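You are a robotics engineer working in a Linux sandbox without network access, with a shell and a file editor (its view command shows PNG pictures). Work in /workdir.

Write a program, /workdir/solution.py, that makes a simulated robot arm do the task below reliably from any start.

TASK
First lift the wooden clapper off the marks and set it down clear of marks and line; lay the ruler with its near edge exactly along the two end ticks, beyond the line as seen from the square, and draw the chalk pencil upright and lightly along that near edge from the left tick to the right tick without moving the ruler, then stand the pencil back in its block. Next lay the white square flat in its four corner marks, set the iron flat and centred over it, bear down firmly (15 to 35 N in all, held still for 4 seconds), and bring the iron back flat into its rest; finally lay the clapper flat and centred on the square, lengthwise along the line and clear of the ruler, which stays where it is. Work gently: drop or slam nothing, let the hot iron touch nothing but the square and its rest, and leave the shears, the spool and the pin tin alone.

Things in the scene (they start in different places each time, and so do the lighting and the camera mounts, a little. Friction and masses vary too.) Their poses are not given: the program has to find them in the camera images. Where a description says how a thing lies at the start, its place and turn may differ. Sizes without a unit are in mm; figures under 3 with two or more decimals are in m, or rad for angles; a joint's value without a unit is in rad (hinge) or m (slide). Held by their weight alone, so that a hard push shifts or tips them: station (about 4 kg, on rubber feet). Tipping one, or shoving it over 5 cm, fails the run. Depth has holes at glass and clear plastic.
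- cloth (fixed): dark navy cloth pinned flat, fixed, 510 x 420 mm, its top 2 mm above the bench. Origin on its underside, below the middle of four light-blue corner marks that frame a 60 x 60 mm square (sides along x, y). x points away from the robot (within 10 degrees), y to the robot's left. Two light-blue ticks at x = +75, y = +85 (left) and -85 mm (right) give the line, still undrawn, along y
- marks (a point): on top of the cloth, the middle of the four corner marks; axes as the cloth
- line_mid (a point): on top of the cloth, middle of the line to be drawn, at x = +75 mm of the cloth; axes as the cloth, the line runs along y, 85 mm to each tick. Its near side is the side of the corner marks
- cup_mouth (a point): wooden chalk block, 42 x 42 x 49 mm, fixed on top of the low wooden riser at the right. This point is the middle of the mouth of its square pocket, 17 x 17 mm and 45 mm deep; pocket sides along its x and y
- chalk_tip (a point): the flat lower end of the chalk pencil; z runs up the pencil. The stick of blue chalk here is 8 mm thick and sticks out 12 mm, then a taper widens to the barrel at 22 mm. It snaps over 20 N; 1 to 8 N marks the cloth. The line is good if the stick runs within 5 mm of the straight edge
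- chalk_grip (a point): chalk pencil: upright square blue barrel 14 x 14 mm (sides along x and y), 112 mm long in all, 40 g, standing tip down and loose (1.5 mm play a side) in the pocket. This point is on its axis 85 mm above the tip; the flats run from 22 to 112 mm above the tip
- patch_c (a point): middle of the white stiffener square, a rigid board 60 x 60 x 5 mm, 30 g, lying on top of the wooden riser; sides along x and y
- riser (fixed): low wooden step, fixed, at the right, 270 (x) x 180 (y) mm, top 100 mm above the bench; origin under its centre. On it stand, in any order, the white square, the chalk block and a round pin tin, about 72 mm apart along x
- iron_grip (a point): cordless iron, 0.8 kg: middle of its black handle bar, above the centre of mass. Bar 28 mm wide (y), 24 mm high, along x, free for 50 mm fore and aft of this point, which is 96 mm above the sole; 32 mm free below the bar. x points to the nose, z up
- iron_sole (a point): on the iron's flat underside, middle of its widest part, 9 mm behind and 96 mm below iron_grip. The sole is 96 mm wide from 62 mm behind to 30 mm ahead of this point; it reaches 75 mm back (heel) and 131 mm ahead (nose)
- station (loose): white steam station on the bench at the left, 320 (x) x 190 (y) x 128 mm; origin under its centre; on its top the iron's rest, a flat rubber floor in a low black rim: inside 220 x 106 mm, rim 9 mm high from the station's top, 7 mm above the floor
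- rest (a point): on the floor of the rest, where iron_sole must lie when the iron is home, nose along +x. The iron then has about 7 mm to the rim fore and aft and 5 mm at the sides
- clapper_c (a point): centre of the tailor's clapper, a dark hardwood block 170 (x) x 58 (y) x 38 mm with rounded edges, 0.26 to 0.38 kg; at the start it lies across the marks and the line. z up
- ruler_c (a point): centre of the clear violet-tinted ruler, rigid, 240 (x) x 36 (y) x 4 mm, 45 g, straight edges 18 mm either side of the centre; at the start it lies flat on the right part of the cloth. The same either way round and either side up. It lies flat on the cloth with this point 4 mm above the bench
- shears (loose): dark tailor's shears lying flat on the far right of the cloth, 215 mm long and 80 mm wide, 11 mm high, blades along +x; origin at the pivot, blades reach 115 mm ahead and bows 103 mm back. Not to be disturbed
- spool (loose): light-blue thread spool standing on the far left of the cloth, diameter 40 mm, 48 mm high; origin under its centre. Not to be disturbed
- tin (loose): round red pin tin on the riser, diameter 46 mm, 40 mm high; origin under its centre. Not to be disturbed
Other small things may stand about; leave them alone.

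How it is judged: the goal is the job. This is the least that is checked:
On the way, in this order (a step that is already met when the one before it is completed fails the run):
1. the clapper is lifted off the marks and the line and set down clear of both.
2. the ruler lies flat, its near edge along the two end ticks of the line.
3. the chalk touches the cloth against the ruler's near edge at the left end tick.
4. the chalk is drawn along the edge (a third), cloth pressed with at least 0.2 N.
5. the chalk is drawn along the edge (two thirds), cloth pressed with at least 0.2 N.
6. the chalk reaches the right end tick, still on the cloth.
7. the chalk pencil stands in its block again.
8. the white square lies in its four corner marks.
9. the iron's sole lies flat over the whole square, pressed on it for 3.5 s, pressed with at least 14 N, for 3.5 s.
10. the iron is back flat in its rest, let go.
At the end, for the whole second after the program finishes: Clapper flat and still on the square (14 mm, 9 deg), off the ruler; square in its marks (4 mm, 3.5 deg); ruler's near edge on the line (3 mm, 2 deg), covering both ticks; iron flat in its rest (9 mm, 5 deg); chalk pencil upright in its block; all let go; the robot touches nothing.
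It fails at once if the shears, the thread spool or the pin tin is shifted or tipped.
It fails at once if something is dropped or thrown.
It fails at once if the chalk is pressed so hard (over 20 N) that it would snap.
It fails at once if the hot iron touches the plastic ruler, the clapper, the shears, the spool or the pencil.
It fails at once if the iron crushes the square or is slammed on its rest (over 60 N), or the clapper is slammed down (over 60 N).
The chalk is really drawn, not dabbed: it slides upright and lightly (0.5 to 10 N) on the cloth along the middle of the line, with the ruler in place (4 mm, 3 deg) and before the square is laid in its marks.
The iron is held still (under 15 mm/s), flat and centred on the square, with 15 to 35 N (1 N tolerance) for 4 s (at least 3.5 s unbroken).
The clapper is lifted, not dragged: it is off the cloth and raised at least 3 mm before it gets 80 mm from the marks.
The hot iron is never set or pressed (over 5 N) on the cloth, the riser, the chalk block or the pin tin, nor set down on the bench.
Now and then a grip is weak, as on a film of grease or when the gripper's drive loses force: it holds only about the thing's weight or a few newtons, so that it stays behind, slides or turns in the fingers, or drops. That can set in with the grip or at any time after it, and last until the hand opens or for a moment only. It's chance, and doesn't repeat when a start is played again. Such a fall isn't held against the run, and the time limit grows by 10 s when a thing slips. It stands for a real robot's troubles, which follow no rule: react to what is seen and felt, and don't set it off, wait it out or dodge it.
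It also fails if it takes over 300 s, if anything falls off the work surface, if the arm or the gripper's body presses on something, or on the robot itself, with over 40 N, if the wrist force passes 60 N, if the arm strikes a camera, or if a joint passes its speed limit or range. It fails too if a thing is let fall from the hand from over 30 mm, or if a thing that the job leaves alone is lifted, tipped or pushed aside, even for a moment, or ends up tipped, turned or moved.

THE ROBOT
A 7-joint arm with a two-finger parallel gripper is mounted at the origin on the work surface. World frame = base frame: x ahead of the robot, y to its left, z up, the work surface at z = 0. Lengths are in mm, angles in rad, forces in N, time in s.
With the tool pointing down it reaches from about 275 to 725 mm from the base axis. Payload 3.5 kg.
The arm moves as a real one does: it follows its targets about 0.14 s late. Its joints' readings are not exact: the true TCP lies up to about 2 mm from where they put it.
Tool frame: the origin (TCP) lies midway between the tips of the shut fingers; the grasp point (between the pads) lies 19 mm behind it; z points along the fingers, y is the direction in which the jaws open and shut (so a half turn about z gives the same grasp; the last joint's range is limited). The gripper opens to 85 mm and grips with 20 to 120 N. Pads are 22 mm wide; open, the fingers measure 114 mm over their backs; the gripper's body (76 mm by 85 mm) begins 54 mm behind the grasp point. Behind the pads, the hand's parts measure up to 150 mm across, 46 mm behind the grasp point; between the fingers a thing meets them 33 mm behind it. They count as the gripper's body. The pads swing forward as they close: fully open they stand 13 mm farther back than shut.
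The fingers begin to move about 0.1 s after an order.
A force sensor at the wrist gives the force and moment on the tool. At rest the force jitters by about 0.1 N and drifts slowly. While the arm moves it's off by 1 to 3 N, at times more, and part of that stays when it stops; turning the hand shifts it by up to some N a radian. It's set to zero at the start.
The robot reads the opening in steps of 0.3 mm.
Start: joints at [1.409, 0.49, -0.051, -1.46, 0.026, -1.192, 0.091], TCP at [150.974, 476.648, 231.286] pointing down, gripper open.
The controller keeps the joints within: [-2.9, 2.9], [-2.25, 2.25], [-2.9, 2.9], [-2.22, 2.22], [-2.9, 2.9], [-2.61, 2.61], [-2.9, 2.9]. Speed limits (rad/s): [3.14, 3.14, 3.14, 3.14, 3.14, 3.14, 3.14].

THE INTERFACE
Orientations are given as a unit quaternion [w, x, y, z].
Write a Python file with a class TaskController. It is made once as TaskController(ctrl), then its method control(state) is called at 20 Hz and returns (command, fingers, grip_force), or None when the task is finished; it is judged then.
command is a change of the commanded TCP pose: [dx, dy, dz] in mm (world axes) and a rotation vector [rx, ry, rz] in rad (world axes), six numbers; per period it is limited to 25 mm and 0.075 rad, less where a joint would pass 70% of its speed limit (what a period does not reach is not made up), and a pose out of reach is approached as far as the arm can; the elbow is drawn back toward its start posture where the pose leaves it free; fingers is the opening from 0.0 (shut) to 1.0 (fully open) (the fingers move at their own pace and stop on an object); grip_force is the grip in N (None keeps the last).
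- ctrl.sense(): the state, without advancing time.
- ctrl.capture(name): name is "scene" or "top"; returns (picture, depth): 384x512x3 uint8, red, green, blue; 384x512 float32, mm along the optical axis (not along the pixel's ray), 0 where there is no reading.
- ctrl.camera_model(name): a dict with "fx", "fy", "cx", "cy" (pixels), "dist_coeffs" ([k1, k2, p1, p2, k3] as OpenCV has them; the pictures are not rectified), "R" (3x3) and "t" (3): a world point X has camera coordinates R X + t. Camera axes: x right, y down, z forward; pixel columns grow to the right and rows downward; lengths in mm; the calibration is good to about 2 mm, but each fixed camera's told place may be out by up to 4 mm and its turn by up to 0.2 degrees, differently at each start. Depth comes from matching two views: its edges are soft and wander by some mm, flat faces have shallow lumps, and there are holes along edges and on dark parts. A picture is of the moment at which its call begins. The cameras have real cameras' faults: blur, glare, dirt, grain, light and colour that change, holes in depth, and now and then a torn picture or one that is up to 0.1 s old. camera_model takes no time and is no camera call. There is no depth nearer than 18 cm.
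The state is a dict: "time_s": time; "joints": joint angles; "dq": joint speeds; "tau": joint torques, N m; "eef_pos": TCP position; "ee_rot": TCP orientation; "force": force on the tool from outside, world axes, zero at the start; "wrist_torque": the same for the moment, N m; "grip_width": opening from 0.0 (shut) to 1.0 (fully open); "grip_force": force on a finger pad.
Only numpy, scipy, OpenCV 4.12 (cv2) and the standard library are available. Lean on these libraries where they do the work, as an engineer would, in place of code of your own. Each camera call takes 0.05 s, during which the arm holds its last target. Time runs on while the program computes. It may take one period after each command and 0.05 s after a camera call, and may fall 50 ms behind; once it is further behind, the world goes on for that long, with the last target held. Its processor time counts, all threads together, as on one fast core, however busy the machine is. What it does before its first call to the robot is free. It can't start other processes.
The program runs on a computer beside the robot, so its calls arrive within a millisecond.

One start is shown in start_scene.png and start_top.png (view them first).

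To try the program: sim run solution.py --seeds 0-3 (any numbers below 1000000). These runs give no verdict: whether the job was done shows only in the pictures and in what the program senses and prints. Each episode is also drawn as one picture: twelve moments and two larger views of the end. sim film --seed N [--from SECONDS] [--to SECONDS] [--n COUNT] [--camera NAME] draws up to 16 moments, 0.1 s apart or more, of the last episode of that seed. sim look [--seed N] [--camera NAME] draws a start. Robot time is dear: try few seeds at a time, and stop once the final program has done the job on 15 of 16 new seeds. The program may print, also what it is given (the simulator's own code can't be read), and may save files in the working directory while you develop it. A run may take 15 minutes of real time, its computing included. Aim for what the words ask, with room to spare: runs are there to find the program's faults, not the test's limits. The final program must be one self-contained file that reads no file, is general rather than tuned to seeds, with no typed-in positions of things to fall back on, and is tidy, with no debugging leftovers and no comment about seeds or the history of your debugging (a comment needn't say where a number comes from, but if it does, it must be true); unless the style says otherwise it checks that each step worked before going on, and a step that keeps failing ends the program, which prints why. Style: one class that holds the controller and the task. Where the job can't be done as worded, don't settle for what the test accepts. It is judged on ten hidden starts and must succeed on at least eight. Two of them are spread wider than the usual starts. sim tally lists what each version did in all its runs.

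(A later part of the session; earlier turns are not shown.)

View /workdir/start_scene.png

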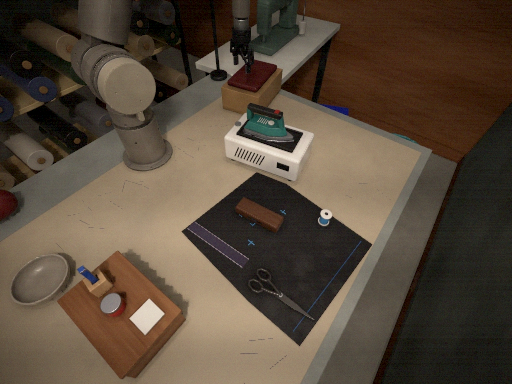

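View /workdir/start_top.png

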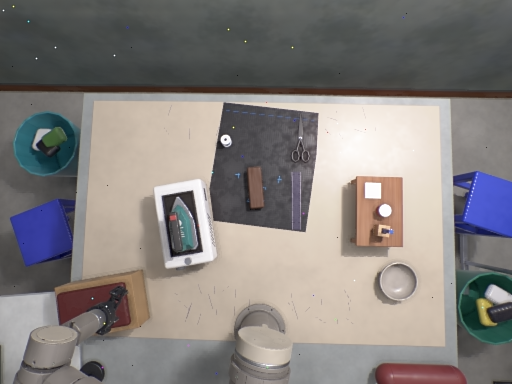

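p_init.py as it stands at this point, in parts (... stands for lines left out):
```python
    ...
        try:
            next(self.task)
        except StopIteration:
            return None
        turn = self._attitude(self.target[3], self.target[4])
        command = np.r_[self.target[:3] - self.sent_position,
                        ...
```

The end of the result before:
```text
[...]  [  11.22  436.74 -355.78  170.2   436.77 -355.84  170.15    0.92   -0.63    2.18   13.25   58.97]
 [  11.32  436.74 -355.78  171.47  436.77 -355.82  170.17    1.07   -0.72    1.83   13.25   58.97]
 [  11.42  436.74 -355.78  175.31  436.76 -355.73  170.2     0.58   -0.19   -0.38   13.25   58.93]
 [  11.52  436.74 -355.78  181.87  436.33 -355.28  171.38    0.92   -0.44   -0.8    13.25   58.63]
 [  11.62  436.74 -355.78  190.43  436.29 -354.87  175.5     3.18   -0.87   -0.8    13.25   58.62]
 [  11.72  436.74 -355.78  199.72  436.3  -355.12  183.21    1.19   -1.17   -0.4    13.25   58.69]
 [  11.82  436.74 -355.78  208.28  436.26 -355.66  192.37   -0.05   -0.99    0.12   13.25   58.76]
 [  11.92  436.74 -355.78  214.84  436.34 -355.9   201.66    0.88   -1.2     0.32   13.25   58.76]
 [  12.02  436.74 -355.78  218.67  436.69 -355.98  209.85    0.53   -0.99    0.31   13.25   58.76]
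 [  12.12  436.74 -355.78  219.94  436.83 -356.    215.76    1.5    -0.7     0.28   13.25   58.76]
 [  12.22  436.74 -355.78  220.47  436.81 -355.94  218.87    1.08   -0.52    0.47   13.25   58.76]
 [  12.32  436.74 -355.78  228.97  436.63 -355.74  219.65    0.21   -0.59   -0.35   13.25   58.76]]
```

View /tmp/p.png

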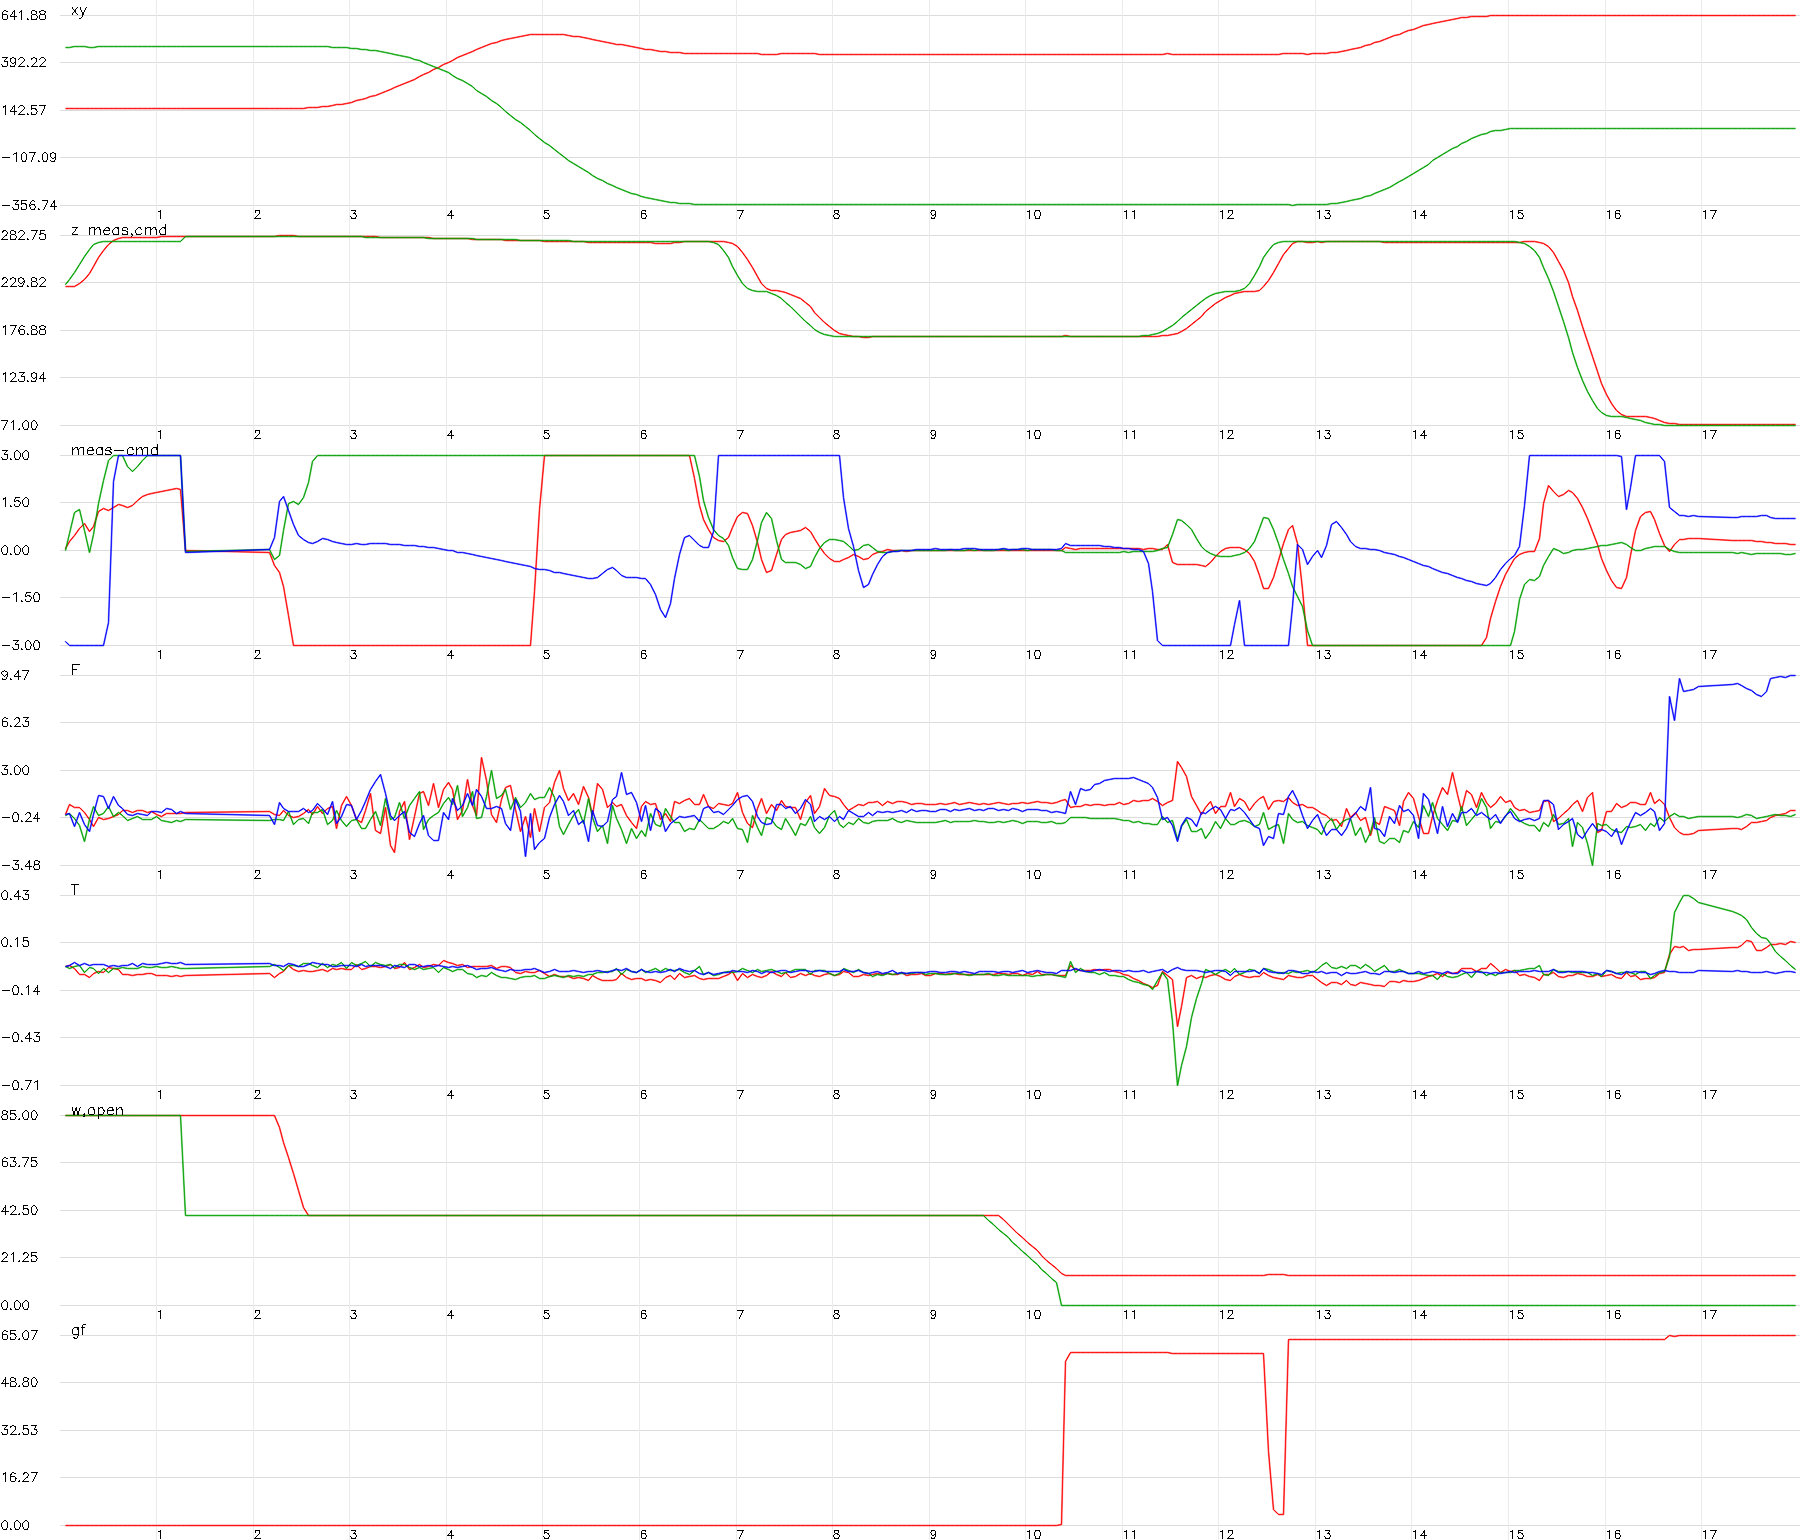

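```bash
cd /workdir; cat >> off.py <<'E'
def replay(tag,k):
    d=pickle.load(open(f'/workdir/data/run_{tag}.pkl','rb')); c=TaskController.__new__(TaskController)
    c.ctrl=Fake({'top_m':d['models'][0],'scene_m':d['models'][1]}); c.ctrl.t0=0
    c.cams=[c._open_camera(n) for n in ('top','scene')]; vars(c).update(d['vars'])
    t,sn=d['snaps'][k]
    for cam,(R,C,s),(rgb,dep,h) in zip(c.cams,d['cams'],sn):
        cam.R,cam.centre,cam.depth_scale=R,C,s; cam.rgb=rgb.astype(np.float32); cam.grey=cam.rgb.mean(2); cam.depth=dep; cam.holes=h.astype(np.float32); c._lift_depth(cam)
    L=d['log']; c.row=L[max(np.searchsorted(L[:,0],t)-1,0)]; c.target=c.row[1:6].copy(); c.state={'time_s':t,'eef_pos':c.row[6:9]}; c.n=len(d['snaps'])
    return c
E
cat > /tmp/a.py <<'E'
import sys; sys.path.insert(0,'/workdir')
from off import *
c=replay(13112,1); cam=c.cams[1]; u,v=c._project(cam,c.target[:2],60).astype(int)
f=lambda a:cv2.resize(a[v-45:v+30,u-35:u+35],None,fx=8,fy=8,interpolation=cv2.INTER_NEAREST)
g=lambda a:np.dstack([a]*3)
save('/tmp/a.png',np.hstack([f(cam.rgb*1.5),f(g(c._blueness(cam)*4)),f(g(cam.height*2))]))
E
python3 /tmp/a.py
```

View /tmp/a.png

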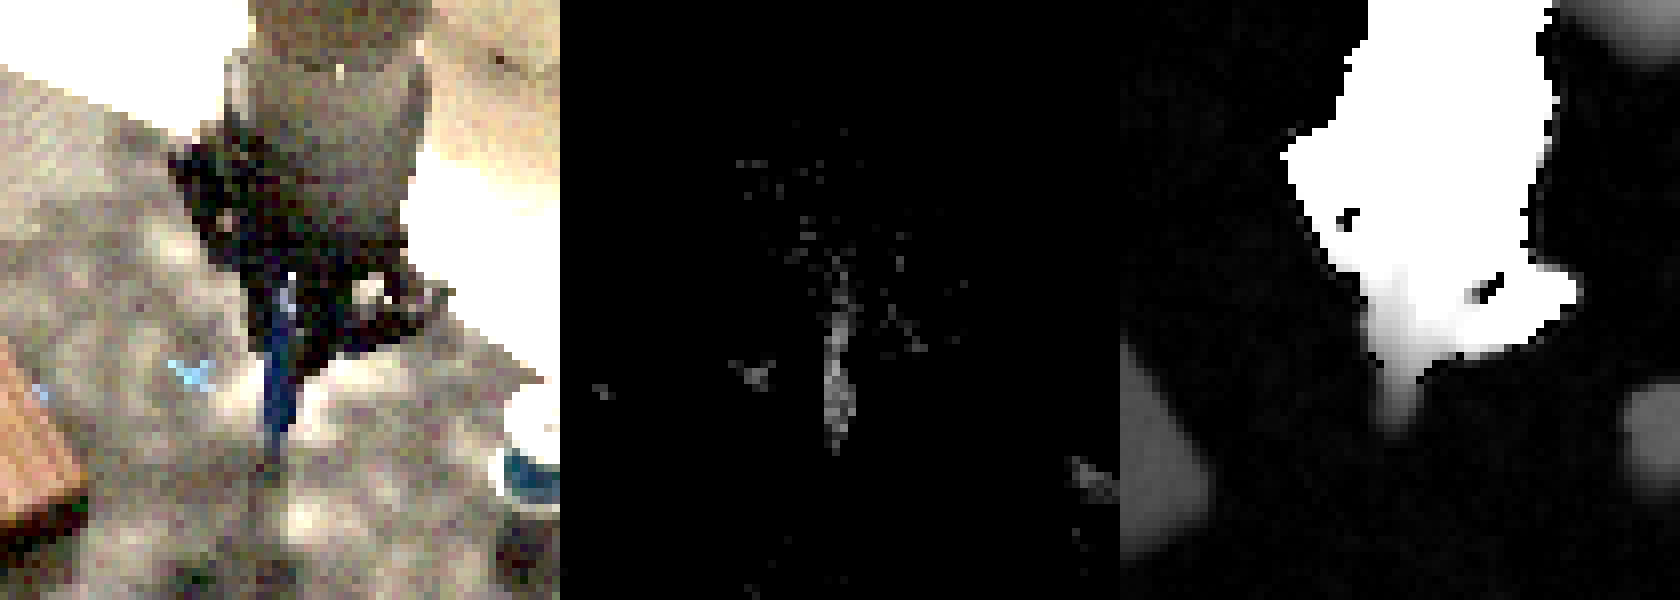

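```bash
cd /workdir; cat > p_init.py <<'E'
    def __init__(self, ctrl):
        self.ctrl = ctrl
        self.cams = [self._open_camera(name) for name in ("top", "scene")]
        self.bias = np.zeros(2)        # where the cameras see a point less where the arm feels it
        self.bias_cov = 4.0 * np.eye(2)
        self._take_reading_as_target()
        self.opening, self.squeeze = MAX_OPENING, 40.0
        self.forces = deque(maxlen=14)
        self.unloaded = np.zeros(3)    # wrist force just before the present contact
        self.held = None
        self.laid = {}                 # hand pose at which a thing was let go, until it is seen
        self.look_side = 1
        self.drawn = self.pressed = False
        self.task = self._job()

    def control(self, state):
        self.state = state
        self.forces.append(np.asarray(state["force"]))
        try:
            next(self.task)
        except StopIteration:
            return None
        attitude = self._attitude(*self.target[3:])
        command = np.r_[self.target[:3] - self.sent_position,
                        (attitude * self.sent_attitude.inv()).as_rotvec()]
        self.sent_position, self.sent_attitude = self.target[:3].copy(), attitude
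        return command, self.opening / MAX_OPENING, self.squeeze

    def _say(self, text):
        print(f"[{self.state['time_s']:5.1f} s] {text}")

E
cat > p_move.py <<'E'
    # ------------------------------------------------------------------ motion

    @staticmethod
    def _attitude(yaw, pitch):
        """Tool pointing down, pitched about the jaw axis, its x axis at the given yaw."""
        return Rotation.from_euler("xyz", [np.pi, pitch, yaw])

    def _take_reading_as_target(self):
        """With the arm at rest, reset the record of the commanded pose (x, y, z, yaw, pitch)."""
        self.state = self.ctrl.sense()
        self.sent_position = np.array(self.state["eef_pos"], float)
        self.sent_attitude = Rotation.from_quat(np.roll(self.state["ee_rot"], -1))
        _, pitch, yaw = self.sent_attitude.as_euler("xyz")
        self.target = np.r_[self.sent_position, yaw, pitch]

    @property
    def _z(self):
        return self.state["eef_pos"][2]

    @property
    def _width(self):
        return self.state["grip_width"] * MAX_OPENING

    @property
    def _hand(self):
        """The hand's commanded pose in the cameras' frame."""
        return np.r_[self.target[:2] + self.bias, self.target[3]]

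    @property
    def _grip_slack(self):
        return self.state["grip_force"] < 0.4 * self.squeeze

    def _force(self, samples=1):
        return np.mean(list(self.forces)[-samples:], axis=0)

    def _tick(self):
        """Let one period pass, watching the wrist force and the grip."""
        yield
        if self.held and self._width < self.held.width - 4:
            name, self.held = self.held.name, None
            raise Slip(f"the {name} left the fingers")
        if np.linalg.norm(self._force()) > 36:
            self.target[:3] = self.state["eef_pos"] + self._force() / 20
            for _ in range(8):
                yield
            raise Slip("the hand ran into something")

    def _wait(self, seconds):
        for _ in range(round(seconds / DT)):
            yield from self._tick()

    def _settle(self, tolerance=0.4):
        for _ in range(24):
            yield from self._tick()
            if (np.linalg.norm(self.state["eef_pos"] - self.target[:3]) < tolerance
                    and np.abs(self.state["dq"]).max() < 0.03):
                return

    def _move(self, pose=None, z=None, speed=190.0, pitch=None, arc=False, guard=None):
        """A smooth move, straight or in an arc about the base; fails above a guard force."""
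        start, goal = self.target.copy(), self.target.copy()
        if pose is not None:
            goal[:2], goal[3] = pose[:2] - self.bias, pose[2]
        goal[2] = goal[2] if z is None else z
        goal[4] = goal[4] if pitch is None else pitch
        dx, dy, dz, dyaw, dpitch = np.abs(goal - start)
        distance = np.linalg.norm([dx, dy, dz])
        acceleration = 600.0 if self.held else 1200.0
        duration = max(distance / speed, np.sqrt(5.8 * distance / acceleration),
                       dyaw / 0.7 + dpitch / 0.3, 0.3)
        ends = [complex(*end[:2]) for end in (start, goal)]
        unloaded = self._force(4)[2]
        for u in np.linspace(0, 1, int(duration / DT) + 2)[1:]:
            u = u ** 3 * (10 - 15 * u + 6 * u * u)
            self.target = start + u * (goal - start)
            if arc:
                place = ends[0] * (ends[1] / ends[0]) ** u
                self.target[:2] = place.real, place.imag
            yield from self._tick()
            if guard and self._force()[2] - unloaded > guard:
                self.target[2] = self._z + 2
                raise Slip("something was in the way on the way down")

    def _fly(self, pose, pitch=0.0):
        """Go to above a place at a height that clears everything on the bench."""
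        if self.target[2] < TRAVEL_Z - 20:
            yield from self._move(z=TRAVEL_Z)
        yield from self._move(pose, TRAVEL_Z, pitch=pitch, arc=True)

    def _descend(self, z, early=4.0, threshold=2.5, creep=5.0, fastest=120.0, yielding=False):
        """Lower the hand onto something expected at height z, or up to `early` above it.

        Returns the height of contact, or None if nothing was met. A yielding hand gives way to
        side forces.
        """
        yield from self._settle(1.0)
        at_start = self.unloaded = self._force(4)
        speed, last_stop = 0.0, None
        while self.target[2] > z - 6:
            push = self._force() - self.unloaded
            if (push[2] > threshold + 0.05 * speed
                    or self._force()[2] - at_start[2] > threshold + 6 + 0.05 * speed):
                self.target[2] = self._z
                if self._z < z + 3 or (last_stop is not None and last_stop - self._z < 0.8):
                    return self._z
                speed, last_stop = 0.0, self._z        # too high to be sure: feel for it again
                yield from self._wait(0.3)
                continue
            if yielding:
                side = push[:2] - np.clip(push[:2], -0.8, 0.8)
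                self.target[:2] += np.clip(0.06 * side, -0.4, 0.4)
            elif last_stop is None and speed > 0:
                self.unloaded = np.median(list(self.forces)[:-5], axis=0)
            above = self.target[2] - z
            wanted = creep if above < 3.5 else 2.5 * creep + 4 * max(above - early, 0)
            speed = min(wanted, fastest, speed + (creep if last_stop else 30))
            self.target[2] -= speed * DT
            yield from self._tick()
        return None

    def _bear(self, wanted, gain):
        """One period of force control along z; returns the force felt."""
        now, before = (self.forces[k][2] - self.unloaded[2] for k in (-1, -2))
        self.target[2] += np.clip(gain * (now - wanted + 3 * (now - before)), -0.25, 0.6)
        yield from self._tick()
        return self._force()[2] - self.unloaded[2]

    def _look(self):
        """Withdraw to where the arm hides nothing, and take fresh pictures."""
        bearing = 0.6 * self.look_side
        yaw = np.clip(self.target[3], bearing - 2.0, bearing + 2.0)
        yield from self._fly(np.r_[rot(bearing) @ (305, 0), yaw])
        yield from self._wait(0.4)
        self._snap()
        self._take_reading_as_target()

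    def _learn_bias(self, name, seen):
        """The jaws centre what they lay down, so seeing it there measures the bias across them."""
        hand = self.laid.pop(name, None)
        if hand is None:
            return
        across = rot(hand[2])[:, 1]
        surprise = across @ (seen[:2] - hand[:2])
        if abs(surprise) < 7:
            gain = self.bias_cov @ across / (across @ self.bias_cov @ across + 0.1)
            self.bias = self.bias + gain * surprise
            self.bias_cov = self.bias_cov - np.outer(gain, across @ self.bias_cov) + 0.5 * np.eye(2)

    # ------------------------------------------------------------------ gripping

    @staticmethod
    def _tip_setback(opening):
        """How far the fingertips stand behind the TCP: they swing on links about 57 mm long."""
        return 57 * (np.cos(0.1) - np.cos(np.arcsin(opening / 114 - np.sin(0.1))))

    @staticmethod
    def _facing(pose, wanted, period=np.pi):
        """The same grasp, with its yaw as near to the wanted one as symmetry allows."""
        return np.r_[pose[:2], wanted + wrap(pose[2] - wanted, period)]

    def _close_on(self, name, width, squeeze, yielding=False):
        """Shut the fingers gently; a yielding hand follows a thing that cannot come to it."""
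        self.squeeze, free = squeeze, self._force(4)
        across = rot(self.target[3])[:, 1]
        periods_left = 14 if yielding else 7
        while periods_left:
            step = 2.0 if self.opening > width + 8 else 1.0
            self.opening = self.opening - step if self.opening > width - 4 else 0
            periods_left -= self.opening == 0
            yield from self._tick()
            push = self._force() - free
            self.target[2] += np.clip(0.025 * (push[2] - 2), 0, 0.4)
            if yielding:
                self.target[:2] += across * np.clip(0.03 * across @ push[:2], -0.5, 0.5)
        if abs(self._width + 1 - width) > 3:
            raise Slip(f"the fingers shut to {self._width:.1f} mm on the {name}")
        self.held = SimpleNamespace(name=name, width=self._width, free=free[2])

    def _grip(self, name, width, squeeze, yielding=False):
        """Take hold, and take hold afresh if the pads feel slack."""
        z = self.target[2]
        for _ in range(3):
            yield from self._close_on(name, width, squeeze, yielding)
            if not self._grip_slack:
                return
            self._say(f"the grip on the {name} is slack")
            yield from self._release()
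            yield from self._move(z=z)
        raise Slip(f"the grip on the {name} stays slack")

    def _release(self, extra=14.0):
        self.held = None
        wide = min(self._width + extra, MAX_OPENING)
        self.opening = self._width
        while self.opening < wide:
            self.opening = min(self.opening + 2.0, wide)
            yield from self._tick()
        yield from self._wait(0.25)

    def _feel_surface(self, pose, floor, opening):
        """Bring the open fingertips down on a surface; returns the hand's height there."""
        self.opening = opening
        touching = floor - self._tip_setback(opening)
        yield from self._fly(pose)
        surface = yield from self._descend(touching, early=8, fastest=220)
        if surface is None or surface > touching + 3:
            raise Slip("the fingertips did not come down on the surface")
        return surface

    def _pick_thin(self, name, pose, width, floor):
        """Pinch a thin flat thing just above the surface; returns the height above it."""
        surface = yield from self._feel_surface(pose, floor, width + 16)
        grip_z = surface + self._tip_setback(width + 16) - self._tip_setback(width) + 0.7
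        yield from self._move(z=grip_z)
        yield from self._settle(0.25)
        yield from self._grip(name, width, 45)
        return grip_z - floor

    def _comes_along(self, weight):
        """Raise the held thing a little and feel whether its weight hangs on the hand."""
        yield from self._move(z=self.target[2] + 8, speed=15)
        yield from self._wait(0.4)
        return self.held.free - self._force(4)[2] > 0.7 * weight and not self._grip_slack

    def _regrip(self, z, width):
        """Give a thing that is slipping back to its support and take it afresh."""
        name = self.held.name
        self._say(f"the {name} slips; taking hold again")
        if self.target[2] > z + 2:
            yield from self._descend(z, early=10, creep=4)
        yield from self._release()
        yield from self._move(z=z)
        yield from self._settle()
        yield from self._grip(name, width, self.squeeze, yielding=True)

    def _lift_heavy(self, z, width, weight):
        for _ in range(3):
            if (yield from self._comes_along(weight)):
                return
            yield from self._regrip(z, width)
        raise Slip(f"the {self.held.name} keeps staying behind")

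    def _lay(self, z, early=4.0, threshold=2.5):
        """Set the held thing down where the hand should come to height z, and let go."""
        if (yield from self._descend(z, early, threshold)) is None:
            self._say(f"the {self.held.name} met no resistance at the surface")
        else:
            self.laid[self.held.name] = self._hand
        yield from self._wait(0.2)
        yield from self._release()

E
cat > p_task.py <<'E'
    # ------------------------------------------------------------------ the job

    def _job(self):
        try:
            yield from self._move(z=TRAVEL_Z)
            yield from self._wait(0.8)
            yield from self._achieve("surveying the bench", self._survey, self._look)
            yield from self._achieve("clearing the marks", self._clapper_parked, self._park_clapper)
            yield from self._achieve("laying the ruler", self._ruler_laid, self._lay_ruler)
            yield from self._achieve("drawing the line", self._line_drawn, self._draw_line)
            yield from self._achieve("laying the square", self._square_laid, self._lay_square)
            yield from self._put_right()
            yield from self._achieve("pressing", self._square_pressed, self._press_square)
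            yield from self._achieve("laying the clapper", self._clapper_laid, self._lay_clapper)
            yield from self._achieve("straightening the ruler", self._ruler_kept, self._lay_ruler)
            self._say("done")
        except Failure as failure:
            self._say(f"giving up: {failure}")

    def _achieve(self, name, is_done, act, tries=5):
        """Act and look again until the pictures show that the step is done."""
        reason = "the result is not good enough"
        for attempt in range(tries + 1):
            try:
                if is_done():
                    return
                if attempt == tries:
                    break
                self._say(name)
                yield from act()
            except Slip as slip:
                reason = slip
                self._say(f"{name}: {slip}")
                yield from self._free_hand()
            yield from self._look()
        raise Failure(f"{name} keeps failing: {reason}")

    def _free_hand(self):
        """After a mishap, leave the hand empty without letting anything fall."""
        yield from self._wait(0.3)
        if self.held and self.held.name == "iron":
            yield from self._return_iron(offset(self.rest, 9, 0))
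        elif self.held:
            yield from self._descend(0, early=60, fastest=25)
        yield from self._release(20)

    def _put_right(self):
        """Make good whatever the last step may have pushed out of place."""
        yield from self._achieve("straightening the ruler", self._ruler_kept, self._lay_ruler)
        yield from self._achieve("straightening the square", self._square_kept, self._lay_square)

    def _survey(self):
        self._snap()
        self._take_reading_as_target()
        self._register()
        self.riser = self._find_riser()
        self.rest = self._find_rest()
        self.pocket = self._find_standing_pencil()
        if self.pocket is None:
            raise Slip("the pencil was not found in its block")
        self.handle_height = self._find_iron(REST_Z, around(self.rest, 200))[1]
        return True

    def _floor(self, pose):
        """Height of the surface under a place."""
        if np.all(np.abs(to_local(self.riser, pose[:2])) < (135, 90)):
            return RISER_Z
        place = tuple(to_local(self.cloth, pose[:2]))
        return CLOTH_Z * (cv2.pointPolygonTest(CLOTH.astype(np.float32), place, False) > 0)

    def _near(self, name, pose, goal, slack, degrees, period=np.pi):
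        error, turn = to_local(goal, pose[:2]), wrap(pose[2] - goal[2], period) / DEG
        if np.linalg.norm(error) < 30:
            self._say(f"the {name} is off by {error[0]:.1f}, {error[1]:.1f} mm and {turn:.1f} deg")
        return np.all(np.abs(error) < slack) and abs(turn) < degrees

    def _obstacles(self):
        """Plan maps of how high things stand, the clapper apart, and of anything lying about."""
        top, region = self.cams[0], PLAN
        grid = np.dstack(np.meshgrid(np.arange(*region[:2], CELL), np.arange(*region[2:], CELL)))
        heights = np.zeros(grid.shape[:2], np.float32)
        raised = (cv2.medianBlur(top.height, 3) > 7) & (top.height < TRAVEL_Z - 20)
        cloud = top.points[raised & self._within(top.points, region)]
        col, row = ((cloud[:, :2] - region[::2]) / CELL).astype(int).T
        np.maximum.at(heights, (row, col), cloud[:, 2])
        ruler = np.all(np.abs(to_local(self.ruler, grid)) < (132, 30), axis=2)
        glass = (self._rectify(top, top.holes, 20, region, CELL) > 0.5) & ~ruler
        heights[glass] = np.maximum(heights[glass], GLASS_Z)
        heights[np.all(np.abs(to_local(self.clapper, grid)) < (100, 44), axis=2)] = 0
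        grey = cv2.GaussianBlur(self._rectify(top, top.grey, 0, region, CELL), (0, 0), 0.8)
        spots = np.abs(grey - cv2.medianBlur(grey.astype(np.uint8), 11)) > 0.12 * grey.max()
        return grid, heights, spots | ruler

    def _hand_room(self, pose, floor):
        """The least gap between the open hand, fingertips on the floor, and anything seen."""
        top = self.cams[0]
        nearby = self._within(top.points, around(pose, 130)) & (top.height < TRAVEL_Z - 20)
        spread = np.abs(to_local(pose, top.points[nearby, :2]))
        above = top.height[nearby] - floor
        return min(np.linalg.norm(np.maximum(spread[above > height] - half, 0), axis=1)
                   .min(initial=40.0) for height, half in HAND_SECTIONS)

    # ------------------------------------------------------------------ clapper

    def _clapper_parked(self):
        self.clapper = self._find_clapper()
        corners = to_local(self.cloth, to_world(self.clapper, box(170, 58))).astype(np.float32)
        return all(cv2.pointPolygonTest(corners, place, True) < -128
                   for place in ((0.0, 0.0), (LINE_X, 0.0)))

    def _parking_place(self):
        """A free place for the clapper, away from the work and with room for the hand."""
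        grid, heights, spots = self._obstacles()
        local = to_local(self.cloth, grid)
        work = np.linalg.norm(local, axis=2) < 128
        work |= (local[..., 0] > -70) & (np.abs(local[..., 1]) < 150)
        work |= np.all(np.abs(to_local(self.ruler, grid)) < (125, 60), axis=2)
        hem = np.zeros(work.shape, np.uint8)
        corners = (to_world(self.cloth, CLOTH) - PLAN[::2]) / CELL
        cv2.polylines(hem, [corners.round().astype(np.int32)], True, 1)

        def room(blocked, outline, yaw):
            distance = cv2.distanceTransform((~blocked).astype(np.uint8), cv2.DIST_L2, 5) * CELL
            return cv2.erode(distance, (self._stencil(outline, yaw, CELL) == 0).astype(np.uint8))

        reach, body = np.linalg.norm(grid, axis=2), box(170, 58)
        # Near is better, and better not on the left, where the iron passes over.
        cost = 0.08 * np.linalg.norm(local, axis=2) + 0.07 * np.maximum(local[..., 1], 0)
        best_score, best = -np.inf, None
        for yaw in np.arange(-90, 90, 15) * DEG + self.cloth[2]:
            margin = np.minimum.reduce(
                [room((heights > 0) | spots, body, yaw), room(work, body, yaw) + 10]
                + [room(heights > height - 8, box(2 * x, 2 * y), yaw)
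                   for height, (x, y) in HAND_SECTIONS])
            score = np.minimum(margin, 35) - cost - 6.0 * (room(hem > 0, body, yaw) < 5)
            score[(reach < 305) | (reach > 660) | (margin < 15)] = -np.inf
            if score.max() > best_score:
                best_score, best = score.max(), np.r_[grid.reshape(-1, 2)[score.argmax()], yaw]
        if best is None:
            raise Failure("there is no free place to set the clapper down")
        return best

    def _carry_clapper(self, goal, goal_floor):
        grid, heights, _ = self._obstacles()
        middle = self.clapper + goal
        turn = wrap(goal[2] - self.clapper[2], np.pi)
        start = self._facing(self.clapper, np.arctan2(middle[1], middle[0]) - turn / 2)
        goal = np.r_[goal[:2], start[2] + turn]
        swept = np.any([np.all(np.abs(to_local(pose, grid)) < (100, 55), axis=2)
                        for pose in np.linspace(start, goal, 12)], axis=0)
        floor, grip_height = self._floor(start), 3.0
        if np.linalg.norm(start[:2] - self.cloth[:2]) < 45 and self.pressed:
            floor += 5
        self.opening = 82
        yield from self._fly(start)
        yield from self._move(z=floor + 45, guard=12)
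        yield from self._move(z=floor + grip_height, speed=60, guard=8)
        yield from self._settle()
        yield from self._grip("clapper", 58, 70)
        yield from self._lift_heavy(floor + grip_height, 58, 2.5)
        yield from self._move(z=max(heights[swept].max(), 8) + 17, speed=60)
        yield from self._move(goal, speed=120)
        yield from self._lay(goal_floor + grip_height, early=25, threshold=4.0)

    def _park_clapper(self):
        self.ruler = self._find_ruler()
        place = self._parking_place()
        self.look_side = -1 if place[1] > 40 else 1
        yield from self._carry_clapper(place, self._floor(place))

    def _clapper_laid(self):
        self.clapper = self._find_clapper()
        return self._near("clapper", self.clapper, offset(self.cloth, 0, 0, np.pi / 2), 7, 4.5)

    def _lay_clapper(self):
        if np.linalg.norm(self.clapper[:2] - self.cloth[:2]) > 130:
            yield from self._put_right()
        yield from self._carry_clapper(np.r_[self.square[:2], self.cloth[2] + np.pi / 2],
                                       CLOTH_Z + 5)

    # ------------------------------------------------------------------ ruler

    def _ruler_goal(self):
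        return offset(self.cloth, LINE_X + 18, 0, -np.pi / 2)

    def _ruler_laid(self, across=1.0, degrees=0.6):
        self.ruler = self._find_ruler()
        self._learn_bias("ruler", self.ruler)
        return self._near("ruler", self.ruler, self._ruler_goal(), (15, across), degrees)

    def _ruler_kept(self):
        return self._ruler_laid(1.9, 1.1)

    def _rake_ruler(self, pose):
        """Draw the ruler away from the riser with one finger, to make room for the hand."""
        away = np.sign(to_local(pose, self.riser[:2])[1]) * -1
        surface = yield from self._feel_surface(offset(pose, 0, 19 * away), CLOTH_Z, MAX_OPENING)
        yield from self._move(z=surface + 1)
        yield from self._move(offset(pose, 0, 50 * away), speed=25)
        yield from self._move(offset(pose, 0, 44 * away), speed=25)

    def _lay_ruler(self):
        goal = self._ruler_goal()
        start = self._facing(self.ruler, goal[2] + np.pi / 3)
        beside = np.abs(to_local(self.riser, start[:2])) - (135, 90)
        if beside[0] < 45 and 0 < beside[1] < 74:
            yield from self._rake_ruler(start)
            return
        grip_height = yield from self._pick_thin("ruler", start, 36, self._floor(start))
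        far = np.linalg.norm(start[:2] - goal[:2]) > 40
        yield from self._move(z=self.target[2] + (16 if far else 7), speed=60)
        if far:
            yield from self._move(np.r_[self.cloth[:2], start[2]], speed=120)
        yield from self._move(goal, speed=120)
        yield from self._lay(CLOTH_Z + grip_height, early=16)

    # ------------------------------------------------------------------ chalk

    def _line_drawn(self):
        self.pencil = self._find_standing_pencil()
        self.pencil_home = (self.pencil is not None
                            and np.linalg.norm(self.pencil[:2] - self.pocket[:2]) < 9)
        if self.drawn and not self._ruler_kept():
            self.drawn = False
        return self.drawn and self.pencil_home

    def _draw_line(self):
        if not self.pencil_home:
            yield from self._recover_pencil()
            return
        yield from self._achieve("straightening the ruler", self._ruler_kept, self._lay_ruler)
        grip_z = POCKET_Z + TIP_DROP
        self.opening = 40
        yield from self._fly(offset(self.pencil, 0, 0, -np.pi / 2))
        yield from self._move(z=grip_z + 50)
        yield from self._move(z=grip_z, speed=60, guard=6)
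        yield from self._settle()
        yield from self._grip("pencil", 14, 60, yielding=True)
        block = self._hand
        yield from self._move(z=grip_z + 4, speed=8)
        yield from self._move(z=TRAVEL_Z, speed=70)

        ruler = self._facing(self.ruler, self.cloth[2] - np.pi / 2)
        ticks = to_local(ruler, to_world(self.cloth, [(LINE_X, TICK_Y), (LINE_X, -TICK_Y)]))
        start = offset(ruler, ticks[0, 0] - 1, -18 - 4 - CHALK_GAP)
        length = ticks[1, 0] - ticks[0, 0] + 3
        ahead, drop = yield from self._inspect_pencil(start)
        if abs(self.target[4]) < 6 * DEG and drop < TIP_DROP + 20:
            whole = yield from self._stroke(offset(start, -ahead, 0), length, drop)
            was_ahead, was_pitch = ahead, self.target[4]
            ahead, drop = yield from self._inspect_pencil(offset(start, length, 0))
            self.drawn = whole and abs(ahead - was_ahead) < 6 and abs(
                self.target[4] - was_pitch) < 6 * DEG
        if not self.drawn:
            self._say("the pencil slipped in the fingers; it goes back to be taken afresh")
        yield from self._stand_pencil(block, ahead, drop)

    def _inspect_pencil(self, place):
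        """Show the held pencil to the scene camera and pitch the hand until it hangs upright.

        Returns how far its tip is ahead of the TCP (along the hand's heading) and below it.
        """
        to_camera = self.cams[1].centre[:2] - place[:2]
        shown = self._facing(np.r_[place[:2], np.arctan2(*to_camera[::-1]) + np.pi / 2], -np.pi / 3)
        pitch = self.target[4]
        for _ in range(3):
            yield from self._fly(shown, pitch)
            yield from self._settle(0.6)
            self._snap(cams=self.cams[1:])
            ahead, drop, tilt = self._find_held_pencil()
            self._say(f"the pencil's tip is {ahead:.1f} mm ahead and {drop:.1f} mm down, "
                      f"tilt {tilt / DEG:.1f} deg")
            if abs(tilt) < 3.5 * DEG:
                break
            pitch += tilt
        return (ahead if abs(ahead) > 3.5 else 0.0), drop

    def _stroke(self, start, length, drop):
        """Draw from the start pose along its heading; returns whether the line was completed."""
        on_cloth = CLOTH_Z + drop
        yield from self._move(offset(start, 0, -2), on_cloth + 45, speed=110, guard=6)
        contact = yield from self._descend(on_cloth, early=12, threshold=1.5, creep=3, fastest=40)
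        track = np.r_[start[:2] - self.bias, start[2]]
        along, across, pace, felt, forces = 0.0, -2.0, 0.0, 0.0, []
        for period in range(round(30 / DT) if contact is not None else 0):
            reached, aside = to_local(track, self.state["eef_pos"][:2])
            if self._grip_slack or self._z < contact - 2 or reached > length - 0.5:
                break
            if period > 8:
                across -= np.clip(0.15 * aside, -0.15, 0.15)
            if period > 30:            # the chalk only travels while it bears lightly on the cloth
                pace = np.clip(min(pace + 0.1, (felt - 1.5) / 1.5, (8 - felt) / 1.5), 0, 1)
                along = min(along + pace * CHALK_SPEED * DT, length + 1)
                forces.append(felt)
            self.target[:2] = to_world(track, (along, across))
            felt = yield from self._bear(CHALK_FORCE, 0.028)
        whole = along >= length - 0.5
        if forces:
            self._say(f"drew {along:.0f} mm with {min(forces):.1f} to {max(forces):.1f} N")
        yield from self._move(z=self.target[2] + 2)
        yield from self._move(offset(self._hand, 0, -3), self.target[2] + 12, speed=30)
        return whole

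    def _stand_pencil(self, block, ahead, drop):
        """Feel the tip into the pocket and lower it to the bottom."""
        at_mouth = POCKET_Z + 45 + drop
        yield from self._fly(offset(block, -ahead, 0), self.target[4])
        for x, y in ((0, 0), (5, 0), (-5, 0), (0, 4), (0, -4), (10, 0), (-10, 0)):
            yield from self._move(offset(block, x - ahead, y))
            met = yield from self._descend(at_mouth - 3, early=14, threshold=2.0, creep=3,
                                           fastest=60)
            if met is None or met < at_mouth - 7:
                break
            yield from self._move(z=met + 6, speed=20)
        else:
            raise Failure("the pencil does not go into its pocket")
        yield from self._descend(POCKET_Z + drop, early=12, threshold=3.0, creep=3.5, fastest=18,
                                 yielding=True)
        yield from self._release(24)
        yield from self._move(z=self.target[2] + 55, speed=80)

    def _recover_pencil(self):
        raise Failure("the pencil has fallen")
        yield

    # ------------------------------------------------------------------ square

    def _square_laid(self, slack=1.7, degrees=1.7):
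        self.square = self._find_square()
        self._learn_bias("square", self.square)
        return self._near("square", self.square, self.cloth, slack, degrees, np.pi / 2)

    def _square_kept(self):
        return self._square_laid(2.2, 2.2)

    def _lay_square(self):
        floor = self._floor(self.square)
        lengthwise = self._facing(self.square, self.riser[2], np.pi / 2)
        crosswise = self._facing(offset(lengthwise, 0, 0, np.pi / 2), self.riser[2])
        start = max((lengthwise, crosswise), key=lambda pose: self._hand_room(pose, floor))
        grip_height = yield from self._pick_thin("square", start, 60, floor)
        goal = self._facing(self.cloth, start[2], np.pi / 2)
        far = np.linalg.norm(start[:2] - goal[:2]) > 40
        yield from self._move(z=self.target[2] + (55 if far else 8), speed=90)
        if floor == RISER_Z:
            way_out = to_world(self.riser, (to_local(self.riser, start[:2])[0], 110))
            yield from self._move(np.r_[way_out, start[2]], speed=140)
        yield from self._move(goal, 55 if far else None, speed=140)
        yield from self._lay(CLOTH_Z + grip_height, early=10)

    # ------------------------------------------------------------------ iron

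    def _square_pressed(self):
        try:
            self.iron, self.iron_height = self._find_iron(REST_Z, around(self.rest, 200))
        except Slip:
            self.iron, self.iron_height = self._find_iron(4.0, BENCH)
        self.iron_home = (
            self._near("iron", self.iron, offset(self.rest, 9, 0), (8, 7), 4, 2 * np.pi)
            and abs(self.iron_height - self.handle_height) < 2)
        return self.pressed and self.iron_home

    def _press_square(self):
        """Press the square and bring the iron back; a stray iron is only brought back."""
        home = offset(self.rest, 9, 0)
        grip_z = REST_Z + IRON_GRIP + self.iron_height - self.handle_height
        self.opening = 62
        yield from self._fly(home if self.iron_home else self._facing(self.iron, 0, 2 * np.pi))
        yield from self._move(z=grip_z + 40, guard=10)
        yield from self._move(z=grip_z, speed=60, guard=8)
        yield from self._settle()
        yield from self._grip("iron", 28, 100, yielding=True)
        if self.iron_home:
            home = self._hand
        yield from self._lift_heavy(grip_z, 28, IRON_WEIGHT)
        if self.iron_home:
            on_square = CLOTH_Z + 5 + IRON_GRIP
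            yield from self._move(z=IRON_CARRY_Z, speed=60)
            yield from self._move(offset(np.r_[self.square[:2], self.cloth[2] - np.pi / 2], 9, 0),
                                  speed=160)
            if (yield from self._descend(on_square, early=28, threshold=6)) is None:
                raise Slip("the iron did not meet the square")
            for _ in range(3):
                if self._z < on_square + 4:
                    self.pressed = yield from self._bear_down()
                if self.pressed:
                    break
                yield from self._regrip_on_square(on_square)
            yield from self._move(z=self._z + 0.5)
            yield from self._lift_heavy(on_square, 28, IRON_WEIGHT)
        yield from self._return_iron(home)

    def _regrip_on_square(self, z):
        self.target[2] = min(self.target[2], self._z)
        self._say("the iron has moved in the fingers; taking hold again")
        yield from self._release()
        yield from self._move(z=z, speed=40)
        yield from self._settle()
        yield from self._grip("iron", 28, 100, yielding=True)
        self.unloaded[2] = self.held.free - IRON_WEIGHT

    def _bear_down(self):
        """Hold the pressing force; returns False if the handle slides in the fingers."""
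        contact, steady = self._z, []
        for _ in range(round(12 / DT)):
            felt = yield from self._bear(IRON_FORCE, 0.011)
            if self._z < contact - 3:
                return False
            steady = steady + [felt] if abs(felt - IRON_FORCE) < 6 else []
            if len(steady) * DT > 4.2:
                self._say(f"pressed for 4.2 s with {min(steady):.1f} to {max(steady):.1f} N")
                return True
        return False

    def _return_iron(self, home):
        yield from self._move(z=IRON_CARRY_Z, speed=110)
        yield from self._move(home, speed=160)
        yield from self._lay(REST_Z + IRON_GRIP, early=35, threshold=7)
E
python3 - <<'E'
import re
s=open('p_head.py').read()
a=s.index('CLOTH_Z, RISER_Z'); b=s.index('\n\ndef rot')
s=s[:a]+'''LINE_X, TICK_Y = 75.0, 85.0
CLOTH_Z, RISER_Z, POCKET_Z, REST_Z = 2.0, 100.0, 104.0, 130.0
BENCH = (120, 980, -760, 760)          # x and y limits of the part of the bench that is searched
PLAN, CELL = (60, 760, -560, 560), 5   # limits and cell size of the obstacle maps
GLASS_Z = 90.0                         # height assumed for a clear thing, which has no depth

MAX_OPENING = 85.0
# The open hand: (height above the fingertips, half extents along tool x and y from there up).
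HAND_SECTIONS = ((12, (12, 57)), (45, (20, 75)), (60, (38, 43)))
TRAVEL_Z = 275.0                       # fingertip height that clears the iron and the pencil

TIP_DROP = 66.0                        # from the TCP down to the chalk's tip, when freshly gripped
CHALK_FORCE, CHALK_SPEED = 4.5, 15.0
CHALK_GAP = 1.0                        # between the stick and the ruler's edge
IRON_GRIP = 74.0                       # from the TCP down to the iron's sole
IRON_CARRY_Z = REST_Z + IRON_GRIP + 36
IRON_WEIGHT = 7.85
IRON_FORCE = 25.0                      # on the square, the iron's weight included
'''+s[b:]
open('p_head.py','w').write(s)

s=open('p_see.py').read()
s=s.replace('''def _snap(self, count=5):''','def _snap(self, cams=None, count=5):').replace('''        for cam in self.cams:
            pictures''','''        for cam in cams or self.cams:
            pictures''')
a=s.index('    def _report'); b=s.index('    def _find_solid'); s=s[:a]+s[b:]
s=re.sub(r' *self._report\(.*\n','',s)
s=s.replace('"""An oblong flat top near height z, from depth alone."""','"""Pose and height of an oblong flat top near height z, from depth alone."""')
s=s.replace('''        face = top.points[near & (top.height > np.median(top.height[near]) - 6), :2]
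''','''        face = top.points[near & (top.height > np.median(top.height[near]) - 6)]
''').replace("np.cov(face.T)","np.cov(face[:, :2].T)").replace('''        pose = np.r_[face.mean(axis=0), wrap(np.arctan2(axis[1], axis[0]), np.pi)]
        return pose''','''        pose = np.r_[face[:, :2].mean(axis=0), wrap(np.arctan2(axis[1], axis[0]), np.pi)]
        return pose, np.median(face[:, 2])''')
s=s.replace("size, z, region, yaws, least=0.5)","size, z, region)").replace("box(*size), z, region, yaws)","box(*size), z, region,\n                                   np.arange(-90, 90, 6) * DEG)").replace("score < least","score < 0.48")
s=s.replace('''def _find_clapper(self, region=BENCH):
        return self._find_solid("clapper", (168, 56), 41, region, np.arange(-90, 90, 6) * DEG)''','''def _find_clapper(self):
        return self._find_solid("clapper", (168, 56), 41, BENCH)[0]''')
s=s.replace('''        """The iron's grip point, when it stands flat on a floor of the given height."""
        pose = self._find_solid("iron handle", (134, 28), floor + 108, region,
                                np.arange(-90, 90, 5) * DEG, least=0.45)''','''        """The grip point and handle height of the iron, standing on a floor of the given height."""
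        pose, height = self._find_solid("iron", (134, 28), floor + 108, region)''')
s=s.replace("        return offset(pose, 7, 0) if ahead > behind else offset(pose, -7, 0, np.pi)","        return (offset(pose, 7, 0) if ahead > behind else offset(pose, -7, 0, np.pi)), height")
s=s.replace("def _find_ruler(self, region=BENCH)","def _find_ruler(self)").replace("box(240, 36), 5.0, region,","box(240, 36), 5.0, BENCH,")
a=s.index('    def _find_square'); b=s.index('    @staticmethod\n    def _blueness')
s=s[:a]+'''    def _find_square(self):
        """The white square: at the marks, on the riser, or wherever else it may have fallen."""
        def whiteness(cam):
            return cam.rgb.min(axis=2)

        for z, region in ((CLOTH_Z + 5, around(self.cloth, 110)),
                          (RISER_Z + 5, around(self.riser, 170)), (6.0, PLAN)):
            def white_and_level(cam):
                return whiteness(cam) * np.where(np.abs(cam.height - z) < 12, 1.0, 0.5)

            pose, score = self._search(white_and_level, box(60, 60), z, region,
                                       np.arange(-45, 45, 7.5) * DEG, cell=2.5, border=8.0)
            pose, share = self._refine(whiteness, box(60, 60), z, pose, spans=(7, 4, 4))
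            if score > 20 and share > 0.55 and abs(self._floor(pose) + 5 - z) < 10:
                return pose
        raise Slip("the square was not found")

'''+s[b:]
s=s.replace("def _find_pencil","def _find_standing_pencil").replace('''            raise Slip("the pencil was not found upright on the riser")''','''            return None''').replace('''                    raise Slip("the blue barrel of the pencil was not seen")''','''                    return None''')
s=s.replace('''        pose = np.r_[axis, self.riser[2]]
        return pose
''','''        return np.r_[axis, self.riser[2]]

    def _find_held_pencil(self):
        """Tip (ahead of the TCP, below it) and tilt of the pencil, in the plane between the jaws."""
        cam, heading = self.cams[1], rot(self.target[3])
        tcp = self.state["eef_pos"] + np.r_[self.bias, 0]
        rays = cam.rays @ cam.R
        reach = ((tcp - cam.centre)[:2] @ heading[:, 1]) / (rays[..., :2] @ heading[:, 1])
        spots = cam.centre + rays * reach[..., None] - tcp
        spots = np.dstack([spots[..., :2] @ heading[:, 0], -spots[..., 2]])
        aloft = cv2.dilate((np.abs(cam.depth - reach) < 60).astype(np.uint8), np.ones((5, 5))) > 0
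        near = aloft & (np.linalg.norm(spots, axis=2) < 125) & (spots[..., 1] > 5)
        blue = cv2.GaussianBlur(self._blueness(cam), (0, 0), 0.6) * near
        weight = np.clip(blue - 0.25 * blue.max(), 0, 0.35 * blue.max())
        count, labels, stats, _ = cv2.connectedComponentsWithStats((weight > 0).astype(np.uint8))
        if count < 2 or blue.max() < 5:
            raise Failure("the pencil in the hand cannot be seen")
        barrel = labels == 1 + stats[1:, cv2.CC_STAT_AREA].argmax()
        spots, weight = spots[barrel], weight[barrel]
        middle = np.average(spots, axis=0, weights=weight)
        axis = np.linalg.eigh(np.cov(spots.T, aweights=weight))[1][:, 1]
        axis *= np.sign(axis[1])
        end = middle + axis * np.percentile((spots - middle) @ axis, 97)
        return end[0], end[1], np.arctan2(*axis)
''')
open('p_see.py','w').write(s)
s=open('p_log.py').read()
s=s.replace("    def control(self, st):","""    def _find_held_pencil(self):
        r=super()._find_held_pencil(); print('   snap',len(self.snaps)-1); return r
    def _descend(self,z,*a,**k):
        r=yield from super()._descend(z,*a,**k)
        self.desc.append((self.held.name[:3] if self.held else '-',None if r is None else round(float(r-z),1))); return r
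    def control(self, st):""").replace("self.log=[];","self.log=[]; self.desc=[];").replace("self.bias.round(2))","self.bias.round(2),self.desc)")
s=s.replace("        if r is None:\n","""        if self.held and self._grip_slack and not getattr(self,'_w',0): print('   WEAK',self.held.name,st['time_s'])
        if getattr(self,'_w',0) and not (self.held and self._grip_slack): print('   weak ends',st['time_s'])
        self._w=bool(self.held and self._grip_slack)
        if r is None:
""")
open('p_log.py','w').write(s)
E
sh mk.sh; sim run logged.py --seeds 4-7
```

```text
seed 4: stopped at 201.30 s: the force at the wrist passed 60 N (201.3 s, 2.68 s of it while the program computed)
  peaks (forces smoothed over 0.04 s; joint_speed as a share of its limit): {'wrist_N': 60.58, 'joint_speed': 0.7}
  printed:
    [  1.8 s] clearing the marks
    [ 20.8 s] laying the ruler
    [ 41.3 s] the ruler is off by 3.0, -1.7 mm and 0.0 deg
    [ 41.3 s] laying the ruler
    [ 56.4 s] the ruler is off by -0.6, -0.0 mm and -0.0 deg
    [ 56.4 s] drawing the line
    [ 56.4 s] the ruler is off by -0.6, -0.0 mm and -0.0 deg
       snap 4
    [ 68.9 s] the pencil's tip is 0.9 mm ahead and 49.9 mm down, tilt -1.3 deg
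    [ 89.1 s] drew 174 mm with -0.3 to 9.5 N
       snap 5
    [ 92.6 s] the pencil's tip is 0.3 mm ahead and 50.5 mm down, tilt -0.9 deg
    [110.0 s] the ruler is off by -0.6, 0.2 mm and -0.2 deg
    [110.0 s] laying the square
    [128.7 s] the square is off by 0.8, -1.1 mm and -0.4 deg
    [128.7 s] the ruler is off by -0.5, 0.2 mm and -0.2 deg
    [128.7 s] the square is off by 0.8, -1.1 mm and -0.4 deg
    [128.7 s] the iron is off by 0.8, -0.6 mm and -0.6 deg
    [128.7 s] pressing
    [148.2 s] pressed for 4.2 s with 19.3 to 29.8 N
    [162.2 s] the iron is off by -0.2, -0.0 mm and -0.2 deg
    [162.2 s] laying the clapper
    [162.2 s] the ruler is off by -0.2, 0.2 mm and -0.2 deg
    [162.2 s] the square is off by 0.8, -1.1 mm and -0.4 deg
seed 5: stopped at 202.72 s: the force at the wrist passed 60 N (202.72 s, 2.63 s of it while the program computed)
  peaks (forces smoothed over 0.04 s; joint_speed as a share of its limit): {'wrist_N': 74.25, 'joint_speed': 0.7}
  printed:
    [  1.8 s] clearing the marks
    [ 19.1 s] laying the ruler
    [ 31.4 s] laying the ruler
    [ 51.7 s] the ruler is off by 1.2, -0.3 mm and -0.1 deg
    [ 51.7 s] drawing the line
    [ 51.7 s] the ruler is off by 1.2, -0.3 mm and -0.1 deg
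       snap 4
    [ 62.7 s] the pencil's tip is -0.2 mm ahead and 47.3 mm down, tilt -3.1 deg
    [ 91.5 s] drew 174 mm with -1.1 to 9.5 N
       snap 5
    [ 95.8 s] the pencil's tip is -0.1 mm ahead and 52.4 mm down, tilt -1.1 deg
    [111.5 s] the ruler is off by 1.3, 0.5 mm and -0.3 deg
    [111.5 s] laying the square
    [130.3 s] the square is off by -0.7, -1.5 mm and 0.9 deg
    [130.3 s] the ruler is off by 1.4, 0.5 mm and -0.3 deg
    [130.3 s] the square is off by -0.7, -1.5 mm and 0.9 deg
    [130.3 s] the iron is off by 2.3, 1.4 mm and -1.2 deg
    [130.3 s] pressing
    [150.3 s] pressed for 4.2 s with 20.1 to 25.6 N
    [164.9 s] the iron is off by 2.1, -0.7 mm and -2.0 deg
    [164.9 s] laying the clapper
    [164.9 s] the ruler is off by 1.5, 0.5 mm and -0.3 deg
    [164.9 s] the square is off by -0.7, -1.5 mm and 0.8 deg
seed 6: ran (120.86 s, 1.66 s of it while the program computed)
  peaks (forces smoothed over 0.04 s; joint_speed as a share of its limit): {'wrist_N': 18.45, 'joint_speed': 0.43}
  printed:
    [  1.8 s] clearing the marks
    [ 19.9 s] laying the ruler
    [ 40.5 s] the ruler is off by 1.4, -1.9 mm and 0.1 deg
    [ 40.5 s] laying the ruler
    [ 56.1 s] the ruler is off by -0.6, 0.4 mm and 0.0 deg
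    [ 56.1 s] drawing the line
    [ 56.1 s] the ruler is off by -0.6, 0.4 mm and 0.0 deg
       snap 4
    [ 70.1 s] the pencil's tip is 2.4 mm ahead and 46.3 mm down, tilt 3.7 deg
       snap 5
    [ 71.1 s] the pencil's tip is -1.3 mm ahead and 47.4 mm down, tilt -1.6 deg
    [ 91.1 s] drew 174 mm with -0.4 to 6.1 N
       snap 6
    [ 95.0 s] the pencil's tip is -1.8 mm ahead and 46.4 mm down, tilt 2.4 deg
    [119.6 s] giving up: the pencil does not go into its pocket
    LOG 5413 bias [-1.53  0.05] [('cla', 0.0), ('-', 0.6), ('rul', 0.6), ('-', 0.9), ('rul', 0.4), ('pen', 17.5), ('pen', -0.0), ('pen', 0.9), ('pen', 8.2), ('pen', 14.1), ('pen', 3.8), ('pen', 3.2), ('pen', 10.5)]
seed 7: stopped at 32.46 s: the arm or the gripper's body pressed on something with over 40 N (arm upper2 on clapper_c0) (32.46 s, 0.7 s of it while the program computed)
  peaks (forces smoothed over 0.04 s; joint_speed as a share of its limit): {'wrist_N': 47.45, 'joint_speed': 0.7}
  printed:
    [  1.8 s] clearing the marks
seed 4 drawn, picture: /workdir/pics/film_27_4.png
seed 5 drawn, picture: /workdir/pics/film_27_5.png
seed 6 drawn, picture: /workdir/pics/film_27_6.png
seed 7 drawn, picture: /workdir/pics/film_27_7.png
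4 run
```

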